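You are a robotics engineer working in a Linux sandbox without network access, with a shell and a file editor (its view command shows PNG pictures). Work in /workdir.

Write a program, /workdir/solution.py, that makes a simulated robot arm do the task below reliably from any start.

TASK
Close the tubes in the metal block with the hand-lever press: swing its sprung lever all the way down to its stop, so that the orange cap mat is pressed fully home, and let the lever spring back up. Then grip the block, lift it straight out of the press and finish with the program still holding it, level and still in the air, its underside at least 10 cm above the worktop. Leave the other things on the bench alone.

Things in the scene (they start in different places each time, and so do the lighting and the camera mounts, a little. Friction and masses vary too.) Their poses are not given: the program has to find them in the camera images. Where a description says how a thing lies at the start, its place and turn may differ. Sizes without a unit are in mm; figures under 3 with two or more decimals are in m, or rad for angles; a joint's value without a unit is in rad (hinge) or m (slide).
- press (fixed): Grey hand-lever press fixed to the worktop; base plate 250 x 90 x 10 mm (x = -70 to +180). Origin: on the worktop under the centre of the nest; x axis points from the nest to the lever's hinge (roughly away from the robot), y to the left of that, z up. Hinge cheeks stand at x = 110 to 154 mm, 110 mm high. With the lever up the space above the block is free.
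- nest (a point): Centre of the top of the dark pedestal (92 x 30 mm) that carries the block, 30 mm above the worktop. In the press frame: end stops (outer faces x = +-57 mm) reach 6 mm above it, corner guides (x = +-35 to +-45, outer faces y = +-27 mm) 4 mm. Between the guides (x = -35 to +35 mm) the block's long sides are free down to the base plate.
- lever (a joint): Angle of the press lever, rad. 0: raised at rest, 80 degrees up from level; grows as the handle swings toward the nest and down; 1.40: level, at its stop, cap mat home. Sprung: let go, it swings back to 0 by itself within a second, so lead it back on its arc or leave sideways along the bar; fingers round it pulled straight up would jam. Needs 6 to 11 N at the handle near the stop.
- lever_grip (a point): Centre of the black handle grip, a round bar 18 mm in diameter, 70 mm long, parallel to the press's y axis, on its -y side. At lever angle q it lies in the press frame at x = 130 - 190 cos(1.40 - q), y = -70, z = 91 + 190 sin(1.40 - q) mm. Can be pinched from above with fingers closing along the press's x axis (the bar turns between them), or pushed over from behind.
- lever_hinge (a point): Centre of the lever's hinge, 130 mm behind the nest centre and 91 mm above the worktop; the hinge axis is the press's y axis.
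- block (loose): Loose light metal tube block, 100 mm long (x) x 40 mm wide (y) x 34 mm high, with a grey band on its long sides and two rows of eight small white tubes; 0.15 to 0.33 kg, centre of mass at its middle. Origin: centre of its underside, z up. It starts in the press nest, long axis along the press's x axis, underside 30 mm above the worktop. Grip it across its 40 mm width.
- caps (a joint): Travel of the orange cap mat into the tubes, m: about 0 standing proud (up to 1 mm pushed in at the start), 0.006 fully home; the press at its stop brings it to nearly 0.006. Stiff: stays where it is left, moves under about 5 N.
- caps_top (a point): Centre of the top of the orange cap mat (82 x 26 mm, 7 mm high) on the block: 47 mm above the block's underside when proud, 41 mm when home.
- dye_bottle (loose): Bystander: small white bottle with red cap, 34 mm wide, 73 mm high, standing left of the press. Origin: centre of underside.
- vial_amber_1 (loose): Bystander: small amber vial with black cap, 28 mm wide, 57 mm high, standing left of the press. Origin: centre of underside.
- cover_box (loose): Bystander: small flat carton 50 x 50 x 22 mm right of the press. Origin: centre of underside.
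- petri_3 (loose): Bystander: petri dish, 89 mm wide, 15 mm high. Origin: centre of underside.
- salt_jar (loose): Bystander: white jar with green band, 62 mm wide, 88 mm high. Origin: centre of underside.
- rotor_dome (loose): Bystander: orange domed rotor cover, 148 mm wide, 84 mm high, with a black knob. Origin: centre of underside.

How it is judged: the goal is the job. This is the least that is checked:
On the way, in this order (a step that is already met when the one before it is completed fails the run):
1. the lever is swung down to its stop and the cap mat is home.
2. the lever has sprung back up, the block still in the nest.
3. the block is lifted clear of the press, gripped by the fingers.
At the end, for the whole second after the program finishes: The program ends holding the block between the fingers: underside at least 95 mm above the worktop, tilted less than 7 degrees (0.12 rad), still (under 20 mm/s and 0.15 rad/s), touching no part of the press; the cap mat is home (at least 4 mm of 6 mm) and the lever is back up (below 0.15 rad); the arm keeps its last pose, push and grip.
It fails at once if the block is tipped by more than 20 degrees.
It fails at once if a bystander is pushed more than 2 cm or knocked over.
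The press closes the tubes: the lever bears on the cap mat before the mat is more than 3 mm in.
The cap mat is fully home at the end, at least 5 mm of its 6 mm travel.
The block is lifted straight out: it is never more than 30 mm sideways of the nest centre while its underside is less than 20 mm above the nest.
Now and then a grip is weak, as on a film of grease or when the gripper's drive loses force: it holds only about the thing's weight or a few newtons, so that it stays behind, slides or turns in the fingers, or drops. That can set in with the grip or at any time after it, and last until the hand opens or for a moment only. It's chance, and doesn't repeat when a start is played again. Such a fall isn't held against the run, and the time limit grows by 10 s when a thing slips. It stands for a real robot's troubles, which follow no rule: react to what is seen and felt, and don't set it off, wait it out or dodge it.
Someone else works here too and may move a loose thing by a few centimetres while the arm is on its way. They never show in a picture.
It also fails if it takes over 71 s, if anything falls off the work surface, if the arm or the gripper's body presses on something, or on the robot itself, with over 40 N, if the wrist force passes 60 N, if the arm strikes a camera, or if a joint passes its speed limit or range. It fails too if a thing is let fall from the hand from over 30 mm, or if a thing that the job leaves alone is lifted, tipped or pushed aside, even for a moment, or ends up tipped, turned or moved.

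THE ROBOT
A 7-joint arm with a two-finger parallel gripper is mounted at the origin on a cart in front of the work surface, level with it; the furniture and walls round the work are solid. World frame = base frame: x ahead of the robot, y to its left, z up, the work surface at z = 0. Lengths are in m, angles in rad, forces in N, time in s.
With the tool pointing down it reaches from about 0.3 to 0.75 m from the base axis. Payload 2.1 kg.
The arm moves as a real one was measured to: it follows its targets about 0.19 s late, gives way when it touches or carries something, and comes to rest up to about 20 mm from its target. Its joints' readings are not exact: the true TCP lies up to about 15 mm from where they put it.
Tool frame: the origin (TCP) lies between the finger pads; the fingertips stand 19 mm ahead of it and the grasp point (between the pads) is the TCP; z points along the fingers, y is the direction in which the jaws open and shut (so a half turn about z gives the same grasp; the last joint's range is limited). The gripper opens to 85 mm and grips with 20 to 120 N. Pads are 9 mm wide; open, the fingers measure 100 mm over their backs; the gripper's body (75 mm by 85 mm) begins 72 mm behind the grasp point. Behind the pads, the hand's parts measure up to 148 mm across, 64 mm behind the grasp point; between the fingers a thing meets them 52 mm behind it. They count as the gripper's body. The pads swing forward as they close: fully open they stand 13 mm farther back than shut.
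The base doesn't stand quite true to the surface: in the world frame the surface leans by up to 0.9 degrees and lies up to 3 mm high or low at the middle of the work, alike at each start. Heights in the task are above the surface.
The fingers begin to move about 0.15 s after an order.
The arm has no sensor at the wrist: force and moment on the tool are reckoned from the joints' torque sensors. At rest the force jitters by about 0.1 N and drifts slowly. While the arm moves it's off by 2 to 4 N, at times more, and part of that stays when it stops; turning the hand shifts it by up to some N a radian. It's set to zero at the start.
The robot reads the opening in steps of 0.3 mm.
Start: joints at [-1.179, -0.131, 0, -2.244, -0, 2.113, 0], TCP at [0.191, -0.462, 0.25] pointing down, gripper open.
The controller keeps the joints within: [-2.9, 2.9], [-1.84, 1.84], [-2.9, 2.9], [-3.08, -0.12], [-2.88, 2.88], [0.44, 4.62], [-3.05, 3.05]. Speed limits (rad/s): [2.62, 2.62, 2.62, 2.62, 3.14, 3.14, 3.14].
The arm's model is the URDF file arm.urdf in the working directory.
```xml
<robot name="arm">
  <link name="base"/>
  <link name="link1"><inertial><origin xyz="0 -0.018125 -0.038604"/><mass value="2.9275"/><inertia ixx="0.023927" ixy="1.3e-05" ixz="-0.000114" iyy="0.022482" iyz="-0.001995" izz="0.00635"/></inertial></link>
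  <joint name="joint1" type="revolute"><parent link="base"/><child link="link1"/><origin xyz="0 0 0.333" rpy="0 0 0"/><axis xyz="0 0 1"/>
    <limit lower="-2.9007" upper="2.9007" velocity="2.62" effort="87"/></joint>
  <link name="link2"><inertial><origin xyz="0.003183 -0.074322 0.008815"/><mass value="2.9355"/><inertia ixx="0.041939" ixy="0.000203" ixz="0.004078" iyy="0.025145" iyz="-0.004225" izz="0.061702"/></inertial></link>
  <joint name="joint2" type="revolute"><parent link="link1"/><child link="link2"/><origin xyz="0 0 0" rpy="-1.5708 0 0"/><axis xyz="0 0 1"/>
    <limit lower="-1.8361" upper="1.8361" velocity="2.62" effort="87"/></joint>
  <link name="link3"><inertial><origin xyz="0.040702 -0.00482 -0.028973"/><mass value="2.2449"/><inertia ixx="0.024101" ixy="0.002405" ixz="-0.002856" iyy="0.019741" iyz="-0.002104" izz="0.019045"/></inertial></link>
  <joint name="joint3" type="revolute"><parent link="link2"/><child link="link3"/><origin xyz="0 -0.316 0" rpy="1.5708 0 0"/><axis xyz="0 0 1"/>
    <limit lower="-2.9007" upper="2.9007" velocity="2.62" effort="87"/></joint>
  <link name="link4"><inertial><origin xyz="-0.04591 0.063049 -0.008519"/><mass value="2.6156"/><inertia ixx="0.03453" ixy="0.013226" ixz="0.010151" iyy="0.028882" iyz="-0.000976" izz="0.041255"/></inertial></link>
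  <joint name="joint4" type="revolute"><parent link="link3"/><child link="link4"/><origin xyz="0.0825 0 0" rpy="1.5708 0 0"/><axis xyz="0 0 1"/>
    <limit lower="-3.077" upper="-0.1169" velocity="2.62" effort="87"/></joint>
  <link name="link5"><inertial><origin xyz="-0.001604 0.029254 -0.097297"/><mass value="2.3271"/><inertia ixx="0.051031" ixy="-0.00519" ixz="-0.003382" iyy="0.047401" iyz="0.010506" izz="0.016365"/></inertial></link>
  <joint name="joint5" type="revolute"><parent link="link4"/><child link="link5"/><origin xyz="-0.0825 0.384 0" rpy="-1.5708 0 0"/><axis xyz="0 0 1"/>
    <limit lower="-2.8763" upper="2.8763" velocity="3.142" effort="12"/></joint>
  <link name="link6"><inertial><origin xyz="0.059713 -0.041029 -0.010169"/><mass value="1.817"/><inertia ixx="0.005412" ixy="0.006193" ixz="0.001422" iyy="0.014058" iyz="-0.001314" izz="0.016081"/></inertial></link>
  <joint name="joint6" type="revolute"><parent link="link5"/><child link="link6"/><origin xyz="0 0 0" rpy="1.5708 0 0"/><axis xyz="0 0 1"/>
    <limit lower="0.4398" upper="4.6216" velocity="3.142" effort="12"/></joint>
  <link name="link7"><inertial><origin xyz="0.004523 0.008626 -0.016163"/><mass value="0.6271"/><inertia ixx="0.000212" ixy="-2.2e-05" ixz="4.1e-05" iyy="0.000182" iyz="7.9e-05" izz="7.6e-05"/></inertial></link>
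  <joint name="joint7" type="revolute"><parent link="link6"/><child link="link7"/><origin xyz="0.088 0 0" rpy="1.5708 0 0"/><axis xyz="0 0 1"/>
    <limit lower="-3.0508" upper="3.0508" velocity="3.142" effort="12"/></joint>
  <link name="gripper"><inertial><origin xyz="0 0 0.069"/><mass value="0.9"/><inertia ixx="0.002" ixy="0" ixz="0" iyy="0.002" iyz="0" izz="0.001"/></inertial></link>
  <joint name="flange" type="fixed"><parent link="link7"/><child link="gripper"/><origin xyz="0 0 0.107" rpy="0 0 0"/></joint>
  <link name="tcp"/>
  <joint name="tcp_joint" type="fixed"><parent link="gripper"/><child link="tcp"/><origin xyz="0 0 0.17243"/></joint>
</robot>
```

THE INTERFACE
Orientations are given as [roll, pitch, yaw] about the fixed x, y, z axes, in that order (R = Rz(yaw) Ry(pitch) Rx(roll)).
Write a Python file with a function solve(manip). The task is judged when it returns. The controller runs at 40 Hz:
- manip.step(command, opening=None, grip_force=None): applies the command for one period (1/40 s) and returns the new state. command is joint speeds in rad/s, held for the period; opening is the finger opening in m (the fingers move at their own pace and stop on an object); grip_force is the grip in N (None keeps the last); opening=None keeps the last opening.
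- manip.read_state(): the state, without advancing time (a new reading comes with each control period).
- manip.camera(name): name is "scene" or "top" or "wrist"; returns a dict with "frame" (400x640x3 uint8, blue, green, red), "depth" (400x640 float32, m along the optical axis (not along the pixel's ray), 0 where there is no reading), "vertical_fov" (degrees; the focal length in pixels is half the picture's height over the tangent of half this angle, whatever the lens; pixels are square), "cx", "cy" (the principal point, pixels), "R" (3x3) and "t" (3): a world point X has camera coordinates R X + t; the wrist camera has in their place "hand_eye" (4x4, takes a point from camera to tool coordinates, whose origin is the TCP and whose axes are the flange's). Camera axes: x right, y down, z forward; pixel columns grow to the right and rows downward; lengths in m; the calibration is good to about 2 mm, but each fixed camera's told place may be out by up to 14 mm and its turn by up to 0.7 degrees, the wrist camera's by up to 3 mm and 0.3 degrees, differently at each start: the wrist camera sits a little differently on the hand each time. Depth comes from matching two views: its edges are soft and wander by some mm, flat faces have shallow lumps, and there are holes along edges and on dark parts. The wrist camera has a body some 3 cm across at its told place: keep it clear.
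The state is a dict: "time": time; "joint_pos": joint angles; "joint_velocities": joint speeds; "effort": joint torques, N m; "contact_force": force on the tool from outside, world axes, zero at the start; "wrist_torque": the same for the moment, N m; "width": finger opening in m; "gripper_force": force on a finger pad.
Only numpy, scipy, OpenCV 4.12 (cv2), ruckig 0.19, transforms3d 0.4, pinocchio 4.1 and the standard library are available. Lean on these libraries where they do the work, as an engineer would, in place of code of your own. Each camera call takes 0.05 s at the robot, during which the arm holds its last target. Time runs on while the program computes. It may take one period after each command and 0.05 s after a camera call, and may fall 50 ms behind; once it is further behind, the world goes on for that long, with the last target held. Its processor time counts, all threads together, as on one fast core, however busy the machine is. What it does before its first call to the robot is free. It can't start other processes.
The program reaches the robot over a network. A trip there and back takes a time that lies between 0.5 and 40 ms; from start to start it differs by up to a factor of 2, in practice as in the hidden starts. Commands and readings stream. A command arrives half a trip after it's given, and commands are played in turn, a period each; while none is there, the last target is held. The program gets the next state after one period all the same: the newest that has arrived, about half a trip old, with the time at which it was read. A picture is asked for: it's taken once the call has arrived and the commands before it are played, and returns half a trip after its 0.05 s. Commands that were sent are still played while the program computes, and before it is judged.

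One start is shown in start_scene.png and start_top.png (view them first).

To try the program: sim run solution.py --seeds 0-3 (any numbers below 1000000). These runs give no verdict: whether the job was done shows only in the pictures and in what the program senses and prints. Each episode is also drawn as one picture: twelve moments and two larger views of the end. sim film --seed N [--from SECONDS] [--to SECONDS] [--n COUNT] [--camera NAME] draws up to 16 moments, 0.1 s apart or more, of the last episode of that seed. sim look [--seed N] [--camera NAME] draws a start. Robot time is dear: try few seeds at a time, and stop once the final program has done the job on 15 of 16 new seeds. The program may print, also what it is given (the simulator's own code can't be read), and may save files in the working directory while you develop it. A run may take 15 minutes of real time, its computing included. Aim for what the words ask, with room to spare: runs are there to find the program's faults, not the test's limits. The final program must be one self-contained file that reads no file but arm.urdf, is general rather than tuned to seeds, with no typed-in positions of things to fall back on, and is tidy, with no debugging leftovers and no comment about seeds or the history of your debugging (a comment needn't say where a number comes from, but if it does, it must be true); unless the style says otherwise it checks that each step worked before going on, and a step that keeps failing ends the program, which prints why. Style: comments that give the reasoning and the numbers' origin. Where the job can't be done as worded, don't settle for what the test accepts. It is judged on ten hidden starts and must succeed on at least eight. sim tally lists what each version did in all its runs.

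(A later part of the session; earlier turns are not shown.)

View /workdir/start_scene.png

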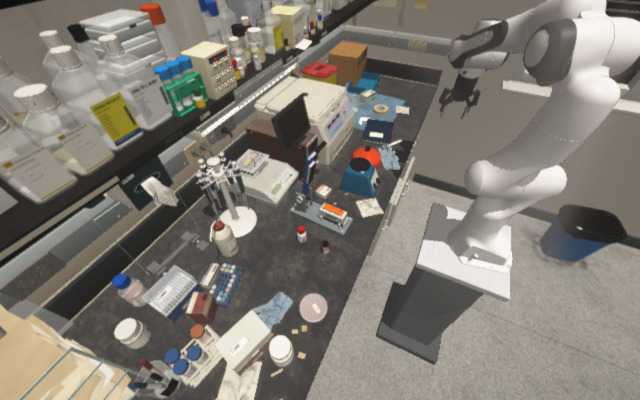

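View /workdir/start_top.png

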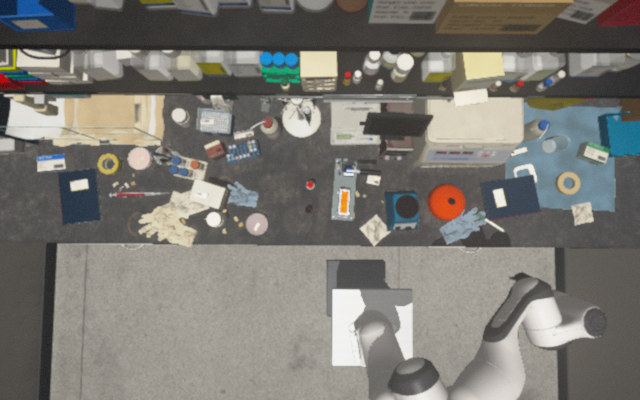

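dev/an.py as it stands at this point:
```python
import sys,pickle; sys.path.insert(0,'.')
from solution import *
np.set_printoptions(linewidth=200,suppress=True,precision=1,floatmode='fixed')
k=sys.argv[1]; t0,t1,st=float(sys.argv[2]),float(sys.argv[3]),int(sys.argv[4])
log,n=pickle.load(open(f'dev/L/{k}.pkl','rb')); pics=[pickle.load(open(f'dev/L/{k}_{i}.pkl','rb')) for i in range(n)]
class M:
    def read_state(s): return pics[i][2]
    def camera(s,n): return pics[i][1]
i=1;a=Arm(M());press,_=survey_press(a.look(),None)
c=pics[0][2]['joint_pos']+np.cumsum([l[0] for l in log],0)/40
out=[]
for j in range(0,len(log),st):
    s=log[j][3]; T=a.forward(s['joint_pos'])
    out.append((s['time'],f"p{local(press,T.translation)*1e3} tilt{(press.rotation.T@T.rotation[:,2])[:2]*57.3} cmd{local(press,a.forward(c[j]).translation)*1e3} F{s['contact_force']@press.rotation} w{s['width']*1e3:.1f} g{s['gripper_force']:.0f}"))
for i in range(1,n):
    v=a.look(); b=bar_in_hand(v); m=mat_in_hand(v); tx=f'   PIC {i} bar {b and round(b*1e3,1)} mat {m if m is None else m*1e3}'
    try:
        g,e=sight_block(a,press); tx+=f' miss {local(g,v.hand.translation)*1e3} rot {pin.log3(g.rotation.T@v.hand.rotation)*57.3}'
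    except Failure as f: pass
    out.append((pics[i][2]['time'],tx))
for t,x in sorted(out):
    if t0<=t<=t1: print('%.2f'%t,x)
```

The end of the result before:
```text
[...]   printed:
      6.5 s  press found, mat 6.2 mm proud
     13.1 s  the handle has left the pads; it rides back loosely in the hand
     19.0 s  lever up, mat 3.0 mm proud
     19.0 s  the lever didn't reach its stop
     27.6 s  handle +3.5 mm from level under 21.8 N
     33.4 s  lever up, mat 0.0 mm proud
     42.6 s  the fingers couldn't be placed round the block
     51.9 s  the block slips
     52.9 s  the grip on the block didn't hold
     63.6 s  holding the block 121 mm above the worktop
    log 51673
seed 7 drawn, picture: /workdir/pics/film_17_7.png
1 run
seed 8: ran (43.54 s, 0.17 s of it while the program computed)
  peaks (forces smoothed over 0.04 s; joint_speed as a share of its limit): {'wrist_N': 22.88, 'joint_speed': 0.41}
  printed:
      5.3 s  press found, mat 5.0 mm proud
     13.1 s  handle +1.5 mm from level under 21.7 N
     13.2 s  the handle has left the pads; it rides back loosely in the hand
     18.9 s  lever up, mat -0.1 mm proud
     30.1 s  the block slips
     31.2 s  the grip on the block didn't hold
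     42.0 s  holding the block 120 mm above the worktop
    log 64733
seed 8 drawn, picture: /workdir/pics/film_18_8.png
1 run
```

```bash
cd /workdir; python3 dev/an.py 51673 37 44 4; echo; python3 dev/an.py 51673 51 60.5 8;echo; python3 dev/an.py 64733 29.5 39 10
```

```bash
cd /workdir; sim film --seed 8 --from 29.8 --to 42 --n 12 --camera wrist
```

```text
37.02 p[ -8.7  -0.1 154.1] tilt[-0.2 -0.2] cmd[ -7.8  -3.5 154.4] F[-1.9 -1.0  1.5] w58.0 g0
37.12 p[ -8.4   0.3 154.2] tilt[-0.1 -0.1] cmd[ -8.3  -3.9 153.0] F[-0.4  1.1 -0.1] w58.0 g0
37.23 p[ -8.3   0.4 154.1] tilt[-0.1 -0.0] cmd[ -8.7  -4.3 151.6] F[-0.3  0.9 -0.4] w58.0 g0
37.33 p[ -8.5   0.2 153.4] tilt[-0.1 -0.0] cmd[ -9.0  -4.5 150.6] F[-0.5 -0.5  0.6] w58.0 g0
37.42 p[ -8.8  -0.3 152.3] tilt[-0.1 -0.0] cmd[ -9.1  -4.5 150.1] F[-2.2  1.1  2.5] w58.0 g0
37.52 p[ -9.1  -0.8 151.3] tilt[-0.1 -0.0] cmd[ -9.2  -4.4 149.8] F[-2.7  1.6  0.1] w58.0 g0
37.62 p[ -9.3  -1.1 150.8] tilt[-0.1 -0.0] cmd[ -9.2  -4.1 149.7] F[-1.2  0.7 -1.4] w58.0 g0
37.73 p[ -9.3  -1.1 150.7] tilt[-0.1 -0.0] cmd[ -9.2  -4.0 149.5] F[-1.0  1.3 -1.7] w58.0 g0
37.83 p[ -9.2  -1.0 150.7] tilt[-0.1 -0.0] cmd[ -9.3  -3.9 149.2] F[-1.1  1.0 -1.5] w58.0 g0
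37.92 p[ -9.2  -1.0 150.7] tilt[-0.1 -0.0] cmd[ -9.4  -3.8 148.9] F[-1.0  1.1 -2.0] w58.0 g0
38.05    PIC 56 bar None mat None miss [ -6.0   8.0 -98.1] rot [-0.7 -0.0  1.2]
38.08 p[ -9.3  -1.0 150.6] tilt[-0.1 -0.0] cmd[ -9.4  -3.7 148.6] F[-1.4  1.4 -1.4] w58.0 g0
38.17 p[ -9.3  -1.1 150.5] tilt[-0.1 -0.0] cmd[ -9.3  -3.3 147.8] F[-1.3  1.2 -1.1] w58.0 g0
38.27 p[ -9.3  -1.1 150.4] tilt[-0.0  0.0] cmd[ -8.6  -2.1 144.7] F[-1.8  1.6 -0.5] w58.0 g0
38.38 p[ -9.2  -0.8 149.8] tilt[0.0 0.1] cmd[ -7.1   0.2 138.9] F[-2.6 -0.1  0.4] w58.0 g0
38.48 p[ -8.7   0.3 147.6] tilt[0.1 0.3] cmd[ -4.8   3.6 131.3] F[-0.3 -0.3  1.3] w58.0 g0
38.58 p[ -7.4   2.2 142.8] tilt[0.2 0.6] cmd[ -1.8   7.8 123.7] F[-2.5 -0.2  0.3] w58.0 g0
38.67 p[ -5.6   4.4 135.2] tilt[0.3 0.8] cmd[  1.0  12.0 117.8] F[-1.0 -0.2  1.4] w58.0 g0
38.77 p[ -3.5   6.2 126.3] tilt[0.4 1.0] cmd[  2.6  15.0 113.7] F[-0.4  0.1  2.0] w58.0 g0
38.88 p[ -1.7   7.8 118.4] tilt[0.5 1.1] cmd[  2.4  15.3 110.9] F[-2.0 -0.4 -0.3] w58.0 g0
38.98 p[ -0.6   9.0 112.9] tilt[0.4 1.0] cmd[  1.7  15.1 110.5] F[-1.2  0.8 -0.7] w58.0 g0
39.08 p[ -0.0  10.0 110.1] tilt[0.3 0.9] cmd[  0.9  14.6 110.8] F[-1.2  1.6 -0.0] w58.0 g0
39.17 p[  0.1  10.8 109.7] tilt[0.3 0.9] cmd[  0.2  13.8 110.5] F[-0.8  0.2  1.6] w58.0 g0
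39.27 p[ -0.1  11.3 109.9] tilt[0.3 0.9] cmd[ -0.3  13.0 109.7] F[-1.4 -0.9  0.9] w58.0 g0
39.38 p[ -0.2  11.3 109.9] tilt[0.3 0.9] cmd[ -0.8  12.2 109.0] F[-2.0 -0.7  0.3] w58.0 g0
39.48 p[ -0.1  11.3 109.9] tilt[0.3 0.9] cmd[ -1.3  11.5 108.3] F[-2.0 -0.7  0.5] w58.0 g0
39.58 p[  0.0  11.2 109.9] tilt[0.3 0.9] cmd[ -2.0  10.9 107.6] F[-2.3 -0.6  0.5] w58.0 g0
39.67 p[  0.2  11.1 109.8] tilt[0.3 0.9] cmd[ -2.6  10.3 107.0] F[-2.1 -0.6  1.6] w58.0 g0
39.77 p[  0.1  10.9 109.4] tilt[0.3 0.9] cmd[ -3.3   9.7 106.5] F[-1.4 -0.4  1.6] w58.0 g0
39.88 p[ -0.1  10.8 108.8] tilt[0.3 0.8] cmd[ -3.8   9.2 106.3] F[-3.6 -0.3  1.7] w58.0 g0
39.98 p[ -0.3  10.7 108.2] tilt[0.2 0.8] cmd[ -4.3   8.7 106.2] F[-2.9 -0.5  1.5] w58.0 g0
40.08 p[ -0.4  10.6 107.9] tilt[0.2 0.7] cmd[ -4.7   8.3 106.2] F[-2.4  0.2  1.6] w58.0 g0
40.17 p[ -0.4  10.5 107.9] tilt[0.2 0.7] cmd[ -5.2   7.8 106.2] F[-1.9  0.7  1.4] w58.0 g0
40.25    PIC 57 bar 43.0 mat [35.1 -0.7] miss [  4.6  -2.9 -55.4] rot [ 0.0  0.2 -0.1]
40.33 p[ -0.3  10.5 107.9] tilt[0.2 0.7] cmd[ -5.8   7.3 105.9] F[-1.9  0.8  1.2] w58.0 g0
40.42 p[ -0.3  10.5 107.8] tilt[0.2 0.7] cmd[ -7.1   5.8 103.2] F[-2.1  0.7  1.2] w58.0 g0
40.52 p[ -0.9   9.9 107.1] tilt[0.1 0.7] cmd[-9.4  3.0 96.4] F[-1.6 -1.0 -0.0] w58.0 g0
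40.62 p[ -2.5   7.7 104.4] tilt[-0.1  0.4] cmd[-12.1  -0.2  86.1] F[-1.2  0.9  2.2] w58.0 g0
40.73 p[-5.3  3.6 98.3] tilt[-0.5 -0.2] cmd[-13.3  -0.6  75.6] F[0.3 0.3 0.1] w58.0 g0
40.83 p[-7.8  0.6 89.1] tilt[-0.7 -0.5] cmd[-12.0   3.0  67.8] F[-1.0  0.5  1.2] w58.0 g0
40.92 p[-8.2  2.1 80.0] tilt[-0.6 -0.0] cmd[-10.9   6.1  61.2] F[-2.6  3.5 14.6] w58.0 g7
41.02 p[-7.8  8.5 77.9] tilt[-0.2  1.0] cmd[-10.7   4.6  52.2] F[-2.6  2.3  5.4] w58.0 g3
41.12 p[-8.0 12.5 75.1] tilt[0.0 1.7] cmd[-10.2   2.7  43.8] F[-1.6  2.8 11.0] w58.0 g5
41.23 p[-7.5 16.0 71.8] tilt[0.2 2.2] cmd[-9.7 -0.2 37.5] F[-2.3  6.4 10.4] w58.0 g6
41.33 p[-7.1 19.4 67.8] tilt[0.3 2.5] cmd[-9.4 -4.1 33.5] F[-4.6  7.7 11.2] w58.0 g6
41.42 p[-7.0 22.3 64.0] tilt[0.3 2.6] cmd[-8.9 -9.0 31.3] F[-1.7  7.8  9.5] w58.0 g3
41.52 p[-6.8 22.1 59.5] tilt[0.2 2.4] cmd[ -8.4 -13.0  30.3] F[-5.0 11.1 10.3] w58.0 g5
41.62 p[-6.6 22.1 57.3] tilt[0.1 2.3] cmd[ -8.0 -17.0  29.7] F[-4.1 12.2 12.3] w58.0 g6
41.73 p[-6.5 22.1 56.9] tilt[0.1 2.3] cmd[ -7.8 -16.9  33.2] F[-4.1 11.6 11.7] w58.0 g6
41.83 p[-6.5 22.2 57.0] tilt[0.1 2.3] cmd[ -8.3 -18.9  41.8] F[-4.1 10.6 10.6] w58.0 g5
41.92 p[-6.5 22.0 57.3] tilt[0.1 2.2] cmd[ -8.7 -20.9  48.5] F[-3.2 11.4  8.1] w58.0 g6
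42.02 p[-6.3 20.7 59.2] tilt[-0.1  1.9] cmd[ -6.2 -18.4  59.6] F[-3.7  9.6  6.1] w58.0 g5
42.12 p[-6.0 17.7 63.1] tilt[-0.4  1.2] cmd[ -2.7 -14.5  73.2] F[-2.5  7.2  4.5] w58.0 g2
42.23 p[-4.7  6.4 65.8] tilt[-1.1 -0.5] cmd[ -0.5 -12.7  84.8] F[-3.7 -0.2  0.2] w58.0 g0
42.33 p[-0.2 -1.2 70.1] tilt[-1.3 -1.4] cmd[  0.2 -12.9  92.7] F[-1.6 -0.7  0.1] w58.0 g0
42.42 p[ 0.5 -4.2 75.7] tilt[-1.5 -1.7] cmd[  0.7 -13.0  97.8] F[-10.0   0.0  -8.0] w58.0 g1
42.52 p[-2.2 -4.2 79.6] tilt[-1.6 -1.9] cmd[  0.9 -13.1  99.8] F[-5.7  0.7 -1.4] w58.0 g0
42.62 p[-2.4 -3.9 85.1] tilt[-1.6 -1.8] cmd[  0.9 -13.1 100.0] F[-5.3  0.5 -1.3] w58.0 g0
42.73 p[-2.2 -3.8 90.1] tilt[-1.5 -1.7] cmd[  0.9  -9.3 104.1] F[-5.0  0.6  0.0] w58.0 g0
42.83 p[-1.1 -2.5 94.5] tilt[-1.3 -1.4] cmd[ -0.3  -6.8 107.6] F[-1.6 -1.2 -1.0] w58.0 g0
42.92 p[ 0.0 -1.3 98.5] tilt[-1.1 -1.1] cmd[ -2.9  -5.4 111.0] F[-2.2 -0.4  0.0] w58.0 g0
43.02 p[  0.9  -0.1 102.3] tilt[-0.9 -0.8] cmd[ -6.6  -5.1 114.6] F[-3.1  0.7  0.3] w58.0 g0
43.12 p[  1.1   1.4 105.9] tilt[-0.7 -0.5] cmd[-11.2  -5.9 118.8] F[-2.6 -0.2  0.8] w58.0 g0
43.23 p[ -0.1   3.4 109.6] tilt[-0.5 -0.2] cmd[-15.6  -7.9 123.9] F[-1.6  0.6 -1.4] w58.0 g0
43.33 p[ -3.5   4.2 113.4] tilt[-0.5 -0.2] cmd[-19.0 -10.2 129.9] F[-3.1 -0.8  0.8] w58.0 g0
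43.42 p[ -7.8   3.4 118.0] tilt[-0.6 -0.3] cmd[-20.5 -11.4 136.8] F[-1.0 -0.6 -0.6] w58.0 g0
43.52 p[-11.2   2.1 124.1] tilt[-0.6 -0.4] cmd[-20.4 -11.3 143.6] F[-2.0  1.1 -2.0] w58.0 g0
43.62 p[-12.7   1.2 131.5] tilt[-0.5 -0.3] cmd[-20.1 -11.2 148.5] F[-3.0  0.2 -0.6] w58.0 g0
43.73 p[-12.9   0.5 139.1] tilt[-0.3 -0.2] cmd[-19.6 -11.3 151.1] F[-1.1  0.6  1.0] w58.0 g0
43.83 p[-12.8  -0.0 145.0] tilt[-0.2 -0.1] cmd[-18.8 -11.5 151.8] F[-0.6 -0.6  1.2] w58.0 g0
43.92 p[-12.7  -0.4 148.3] tilt[-0.1  0.0] cmd[-17.9 -11.5 151.5] F[-1.3  0.6 -0.9] w58.0 g0

51.02    PIC 65 bar -11.2 mat [-20.3 -18.4] miss [ 2.5 -1.8 -0.5] rot [-0.4 -0.5  0.4]
51.04 p[-5.1  8.4 65.7] tilt[-0.1  0.5] cmd[-9.2  4.6 80.2] F[-2.1  0.1 -1.8] w37.7 g72
51.22    PIC 66 bar -11.2 mat [-20.2  -9.8] miss [ 2.6 -1.9 -0.5] rot [-0.0 -0.4  0.4]
51.29 p[-4.2  9.2 69.4] tilt[0.0 0.7] cmd[-10.2   3.9  80.4] F[-1.7 -0.2 -1.3] w37.7 g72
51.42    PIC 67 bar -10.8 mat [-20.2 -13.7] miss [ 2.5 -1.9 -0.6] rot [-0.0 -0.5  0.3]
51.54 p[-4.3  9.0 70.0] tilt[-0.0  0.7] cmd[-11.9   4.8  93.2] F[-1.6  0.6 -2.1] w37.7 g72
51.62    PIC 68 bar -11.0 mat [-20.4 -19.8] miss [ 2.5 -1.9 -0.5] rot [-0.1 -0.7  0.4]
51.83    PIC 69 bar -11.2 mat [-20.2 -12.4] miss [ 2.6 -1.9 -0.6] rot [ 0.0 -0.5  0.3]
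51.85 p[-6.0 10.1 86.6] tilt[0.0 0.9] cmd[-12.5   8.3 116.3] F[-1.1  0.8 -3.8] w37.7 g72
51.95    PIC 70 bar -11.6 mat [-20.7 -13.8]
52.10 p[ -5.6  13.4 112.2] tilt[0.4 1.7] cmd[-11.9   6.5 108.4] F[-1.7 -0.2  0.2] w40.2 g0
52.30 p[ -6.9  10.8 110.0] tilt[0.1 1.3] cmd[-9.6  5.1 82.5] F[-3.4 -1.0  1.6] w40.2 g0
52.50 p[-8.0  5.7 86.1] tilt[-0.3  0.5] cmd[-8.2  1.9 62.4] F[-2.6 -1.0 -1.4] w40.2 g0
52.70 p[-7.1 12.1 81.9] tilt[0.0 1.7] cmd[-7.8  2.1 61.3] F[-3.1  0.7  2.8] w42.7 g2
52.90 p[-7.1 10.4 76.5] tilt[-0.2  1.5] cmd[-7.8  2.1 61.3] F[-3.4  2.3  6.9] w58.0 g4
53.10 p[-7.1 10.4 76.5] tilt[-0.2  1.6] cmd[-7.4  0.5 63.7] F[-4.2  1.7  6.8] w58.0 g4
53.30 p[-7.1 10.4 76.5] tilt[-0.2  1.5] cmd[-11.6  -8.3  71.4] F[-4.3  1.9  7.0] w58.0 g4
53.50 p[-7.6  7.3 78.4] tilt[-0.4  1.0] cmd[-12.9  -9.7  91.6] F[-1.4  1.8  4.4] w58.0 g2
53.70 p[-9.3 -0.4 87.3] tilt[-1.0 -0.3] cmd[-12.0  -2.8 124.7] F[-2.9 -1.9 -0.3] w58.0 g0
53.90 p[ -6.5   4.0 116.5] tilt[-0.3  0.3] cmd[-12.5   1.3 151.7] F[-0.8 -0.9  0.6] w58.0 g0
54.10 p[ -7.9   6.6 147.5] tilt[0.2 0.9] cmd[-15.2  -3.8 153.1] F[-0.8  0.2 -0.4] w58.0 g0
54.30 p[ -9.9   3.9 153.6] tilt[0.1 0.5] cmd[-14.6  -6.5 149.4] F[-0.3  0.0 -1.5] w58.0 g0
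54.50 p[-11.5   0.8 150.4] tilt[-0.1  0.1] cmd[-13.2  -7.1 149.3] F[-3.1  0.0  0.4] w58.0 g0
54.70 p[-11.8   0.3 149.8] tilt[-0.1  0.0] cmd[-11.7  -7.4 149.6] F[-3.2 -0.5  1.2] w58.0 g0
54.90 p[-11.1  -0.1 149.8] tilt[-0.1 -0.0] cmd[-10.7  -7.8 149.6] F[-2.7 -0.1 -1.1] w58.0 g0
55.08    PIC 71 bar None mat None miss [ -7.8   7.6 -97.1] rot [-0.7  0.1  0.3]
55.15 p[-10.0  -0.7 149.8] tilt[-0.1 -0.0] cmd[-10.3  -7.5 148.8] F[-1.3  0.6 -1.5] w58.0 g0
55.35 p[-10.0  -1.1 148.6] tilt[-0.1 -0.1] cmd[ -3.3   0.2 136.9] F[-1.4  0.7  0.6] w58.0 g0
55.55 p[ -6.2   0.4 139.8] tilt[0.0 0.2] cmd[  4.1   1.4 122.7] F[-2.6 -1.2  0.5] w58.0 g0
55.75 p[  0.6   0.5 124.4] tilt[0.1 0.3] cmd[  6.4   5.0 109.5] F[-2.0 -0.6  1.1] w58.0 g0
55.95 p[  3.1   1.3 109.6] tilt[0.1 0.3] cmd[  3.5  10.6 107.1] F[-1.7  0.5 -0.4] w58.0 g0
56.15 p[  3.8   4.6 106.2] tilt[0.1 0.4] cmd[  0.4  13.2 109.6] F[-2.4  1.3 -0.5] w58.0 g0
56.35 p[  2.5   8.9 108.8] tilt[0.3 0.7] cmd[ -1.9  12.7 108.6] F[ 0.8 -0.3  1.3] w58.0 g0
56.55 p[  1.5   9.5 108.9] tilt[0.3 0.7] cmd[ -3.2  12.0 107.8] F[-2.4  0.4 -0.2] w58.0 g0
56.75 p[  1.1   9.7 108.9] tilt[0.2 0.8] cmd[ -4.6  11.5 107.1] F[-2.3  0.5 -0.4] w58.0 g0
56.95 p[  0.7   9.9 108.6] tilt[0.0 0.8] cmd[ -5.7  10.9 106.6] F[-1.8  0.3  0.7] w58.0 g0
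57.15 p[  0.1  10.0 108.1] tilt[-0.1  0.8] cmd[ -6.4  10.2 106.4] F[-1.0  1.4  0.7] w58.0 g0
57.27    PIC 72 bar 43.3 mat [35.2 -5.9] miss [  4.0  -2.7 -55.5] rot [ 0.1 -0.0  0.5]
57.40 p[ -0.4  10.1 107.8] tilt[-0.1  0.8] cmd[ -7.2   9.0 105.2] F[-1.4  2.2  0.3] w58.0 g0
57.60 p[ -0.9   9.5 106.4] tilt[-0.2  0.7] cmd[-11.7   3.1  91.4] F[-0.9  2.1  1.0] w58.0 g0
57.80 p[-6.1  2.5 93.6] tilt[-0.8 -0.4] cmd[-13.7   2.5  71.7] F[-1.0  0.5  1.2] w58.0 g0
58.00 p[-8.5  2.6 74.0] tilt[-0.7 -0.1] cmd[-11.3   7.8  58.8] F[-3.3  0.6  0.9] w58.0 g0
58.20 p[-8.1  5.6 58.9] tilt[-0.5  0.3] cmd[-9.7  9.7 52.3] F[-2.9  1.8  1.6] w58.0 g0
58.40 p[-7.9  6.5 52.2] tilt[-0.4  0.5] cmd[-7.7 11.0 53.1] F[-1.2 -0.6 -0.9] w58.0 g0
58.60 p[-7.3  7.6 52.6] tilt[-0.3  0.6] cmd[-5.9 11.8 53.1] F[-0.8  0.2  0.2] w58.0 g0
58.80 p[-6.7  8.5 53.4] tilt[-0.3  0.7] cmd[-4.5 11.8 52.3] F[-2.5 -0.1 -2.1] w58.0 g0
59.00 p[-6.6  8.8 53.6] tilt[-0.3  0.8] cmd[-3.2 11.9 51.5] F[-3.3  0.6 -1.1] w58.0 g0
59.20 p[-6.5  8.9 53.5] tilt[-0.3  0.8] cmd[-1.9 11.8 50.8] F[-2.8 -0.2 -0.1] w58.0 g0
59.40 p[-5.9  9.1 53.1] tilt[-0.2  0.8] cmd[-0.9 11.7 50.3] F[-2.7  0.1  1.1] w58.0 g0
59.63    PIC 73 bar -11.1 mat [-20.9 -23.2] miss [ 0.9 -0.6 -0.2] rot [ 0.0 -0.8  0.4]
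59.66 p[-5.2  9.2 52.3] tilt[-0.2  0.8] cmd[-0.4 11.5 50.3] F[-2.0  1.0  1.7] w58.0 g0
59.86 p[-5.1  9.4 52.3] tilt[-0.2  0.8] cmd[-0.4 11.5 50.3] F[-1.6  0.1  1.5] w48.3 g0
60.08    PIC 74 bar -10.7 mat [-20.2 -18.9] miss [ 1.3 -2.0 -0.6] rot [ 0.1 -0.7  0.3]
60.11 p[-4.2 10.6 53.0] tilt[-0.1  0.9] cmd[-0.4 11.6 50.3] F[-0.9 -0.4  0.4] w37.7 g73
60.28    PIC 75 bar -11.0 mat [-20.1 -14.0] miss [ 1.3 -2.0 -0.6] rot [ 0.2 -0.6  0.3]
60.36 p[-4.1 10.7 53.1] tilt[-0.1  0.9] cmd[-0.7 10.3 63.3] F[-0.6  0.1 -1.4] w37.7 g72
60.48    PIC 76 bar -10.8 mat [-20.1 -14.7] miss [ 1.3 -2.0 -0.6] rot [ 0.2 -0.7  0.3]

29.62    PIC 46 bar -10.5 mat [-19.7 -13.8]
29.73 p[  2.9  14.5 110.5] tilt[0.5 1.0] cmd[ -5.2  14.9 132.0] F[ 6.2  4.3 -4.2] w37.7 g72
29.82    PIC 47 bar -10.7 mat [-19.8 -13.7]
30.02    PIC 48 bar -10.4 mat [-19.9 -16.3]
30.07 p[ -0.4  13.2 127.8] tilt[0.1 0.8] cmd[ -6.4  15.7 148.1] F[ 5.6  0.2 -1.3] w37.7 g72
30.15    PIC 49 bar -11.2 mat [-20.4 -14.1]
30.38 p[  1.7  14.3 141.9] tilt[0.5 1.1] cmd[ -6.1  16.1 126.3] F[8.4 1.8 1.0] w43.0 g0
30.62 p[ -5.9  11.8 121.8] tilt[-0.7  0.7] cmd[-9.1 12.2 97.5] F[ 6.5  0.7 -0.5] w18.4 g0
30.88 p[-8.8 11.4 95.2] tilt[-1.2  0.5] cmd[-9.1 12.2 97.5] F[ 6.5  2.2 -1.5] w31.8 g0
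31.12 p[-8.7 11.5 94.2] tilt[-1.2  0.5] cmd[-9.1 12.2 97.5] F[ 6.7  0.5 -1.8] w58.0 g0
31.38 p[-8.7 11.6 94.2] tilt[-1.2  0.5] cmd[ -6.6  12.9 103.2] F[ 6.4  0.6 -2.0] w58.0 g0
31.62 p[ -3.4  13.3 101.5] tilt[-0.4  0.9] cmd[ -8.6   7.8 121.7] F[ 5.3  2.4 -0.9] w58.0 g0
31.88 p[ -3.1   8.4 117.3] tilt[-0.4  0.8] cmd[-11.8  -0.4 131.4] F[ 5.9  1.4 -0.1] w58.0 g0
32.12 p[ -2.8   3.2 129.0] tilt[-0.4  0.8] cmd[-15.4  -2.9 144.0] F[ 5.2  0.4 -1.8] w58.0 g0
32.38 p[ -4.8   1.6 141.3] tilt[-0.4  0.7] cmd[-19.0  -5.5 152.9] F[ 5.7  0.3 -1.1] w58.0 g0
32.62 p[ -7.1  -1.4 149.5] tilt[-0.1  0.3] cmd[-20.7  -5.3 153.5] F[ 4.8  1.8 -2.6] w58.0 g0
32.88 p[ -9.4  -1.6 149.3] tilt[-0.1  0.1] cmd[-20.2  -4.2 153.7] F[ 5.9 -1.1 -1.7] w58.0 g0
33.12 p[ -9.8  -0.9 149.3] tilt[-0.1  0.0] cmd[-19.4  -4.0 154.4] F[ 5.8  1.5 -0.5] w58.0 g0
33.38 p[ -9.7  -1.1 149.3] tilt[-0.0 -0.0] cmd[-18.8  -3.6 155.0] F[ 5.8  0.7 -0.7] w58.0 g0
33.62 p[ -9.7  -1.0 149.3] tilt[-0.0 -0.0] cmd[-18.2  -3.1 155.6] F[ 5.8  0.5 -0.8] w58.0 g0
33.90    PIC 50 bar None mat None miss [-10.2  11.6 -98.1] rot [-0.8  0.1  0.3]
33.92 p[ -9.7  -0.8 149.6] tilt[ 0.0 -0.0] cmd[-17.6  -2.9 156.1] F[ 6.4 -0.4 -0.3] w58.0 g0
34.17 p[ -9.7  -0.7 149.7] tilt[ 0.0 -0.0] cmd[ -5.7   6.6 147.5] F[ 6.0 -0.5 -0.2] w58.0 g0
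34.42 p[ -4.8   6.2 147.5] tilt[1.1 0.6] cmd[  3.6  19.7 129.3] F[6.6 1.4 1.3] w58.0 g0
34.67 p[ -1.6  15.5 126.5] tilt[0.9 0.5] cmd[  4.4  22.7 106.7] F[7.1 1.9 0.8] w58.0 g0
34.92 p[  0.7  18.0 104.2] tilt[0.1 0.2] cmd[  5.6  19.0 109.5] F[ 7.3  0.8 -0.8] w58.0 g0
35.17 p[  5.0  17.9 105.7] tilt[0.3 0.6] cmd[  3.1  15.2 111.0] F[ 6.5  2.2 -0.1] w58.0 g0
35.42 p[  6.2  15.9 106.0] tilt[0.2 0.7] cmd[ -0.8  13.4 111.3] F[5.0 1.2 0.4] w58.0 g0
35.67 p[  6.2  16.2 106.3] tilt[0.2 0.8] cmd[ -4.5  11.2 111.5] F[ 5.4  0.7 -0.1] w58.0 g0
35.92 p[  4.0  15.2 106.3] tilt[0.1 0.8] cmd[ -6.9   9.5 111.6] F[ 6.8  2.6 -0.6] w58.0 g0
36.13    PIC 51 bar 43.7 mat [35.0 -6.5] miss [  3.5  -1.8 -55.5] rot [-0.1 -0.1  0.4]
36.23 p[  2.0  13.6 106.8] tilt[0.0 0.8] cmd[ -7.5   9.1 111.0] F[ 6.4  3.5 -1.4] w58.0 g0
36.48 p[ -0.6  12.4 104.7] tilt[-0.3  0.7] cmd[-15.1   6.1  93.6] F[ 6.1  1.1 -0.3] w58.0 g0
36.73 p[-11.9   7.7  90.1] tilt[-1.2  0.3] cmd[-9.4  9.5 68.7] F[6.0 1.1 3.0] w58.0 g0
36.98 p[-8.7 10.3 66.7] tilt[-0.4  0.7] cmd[-3.4 12.9 51.5] F[ 5.5  1.1 -0.9] w58.0 g0
37.23 p[-6.8 11.8 49.9] tilt[-0.4  0.7] cmd[ 1.3 15.3 52.4] F[ 5.9 -0.1 -2.0] w58.0 g0
37.48 p[-0.7 14.6 52.5] tilt[0.1 1.0] cmd[ 1.1 15.3 52.1] F[ 6.7 -1.0 -0.6] w58.0 g0
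37.73 p[-0.1 14.9 52.9] tilt[0.2 1.0] cmd[-0.1 15.1 50.5] F[ 5.0 -0.6 -0.5] w58.0 g0
37.98 p[-0.5 14.7 52.1] tilt[0.1 1.0] cmd[-0.6 15.0 49.6] F[ 5.7  0.4 -0.8] w58.0 g0
38.08    PIC 52 bar -9.8 mat [-19.7 -18.1] miss [ 1.6  0.0 -1.2] rot [-0.0 -0.6  0.5]
38.28 p[-0.9 14.6 51.2] tilt[-0.0  0.9] cmd[-0.6 15.1 49.6] F[ 6.4  0.9 -0.2] w52.2 g0
38.53    PIC 53 bar -10.2 mat [-19.5 -14.7] miss [ 1.4 -2.1 -1.2] rot [ 0.0 -0.7  0.0]
38.58 p[-0.1 15.0 51.9] tilt[0.1 1.0] cmd[-0.7 15.0 49.8] F[ 6.1 -1.1  1.0] w37.7 g73
38.73    PIC 54 bar -10.2 mat [-19.4 -10.0] miss [ 1.4 -2.1 -1.2] rot [ 0.0 -0.5  0.1]
38.88 p[ 0.1 15.1 52.0] tilt[0.1 1.0] cmd[-3.9 12.5 65.6] F[ 5.4 -0.8 -2.6] w37.7 g73
38.94    PIC 55 bar -10.2 mat [-19.4 -11.3] miss [ 1.4 -2.2 -1.2] rot [ 0.0 -0.6  0.1]
```

```text
picture: /workdir/pics/part_1_8.png
```

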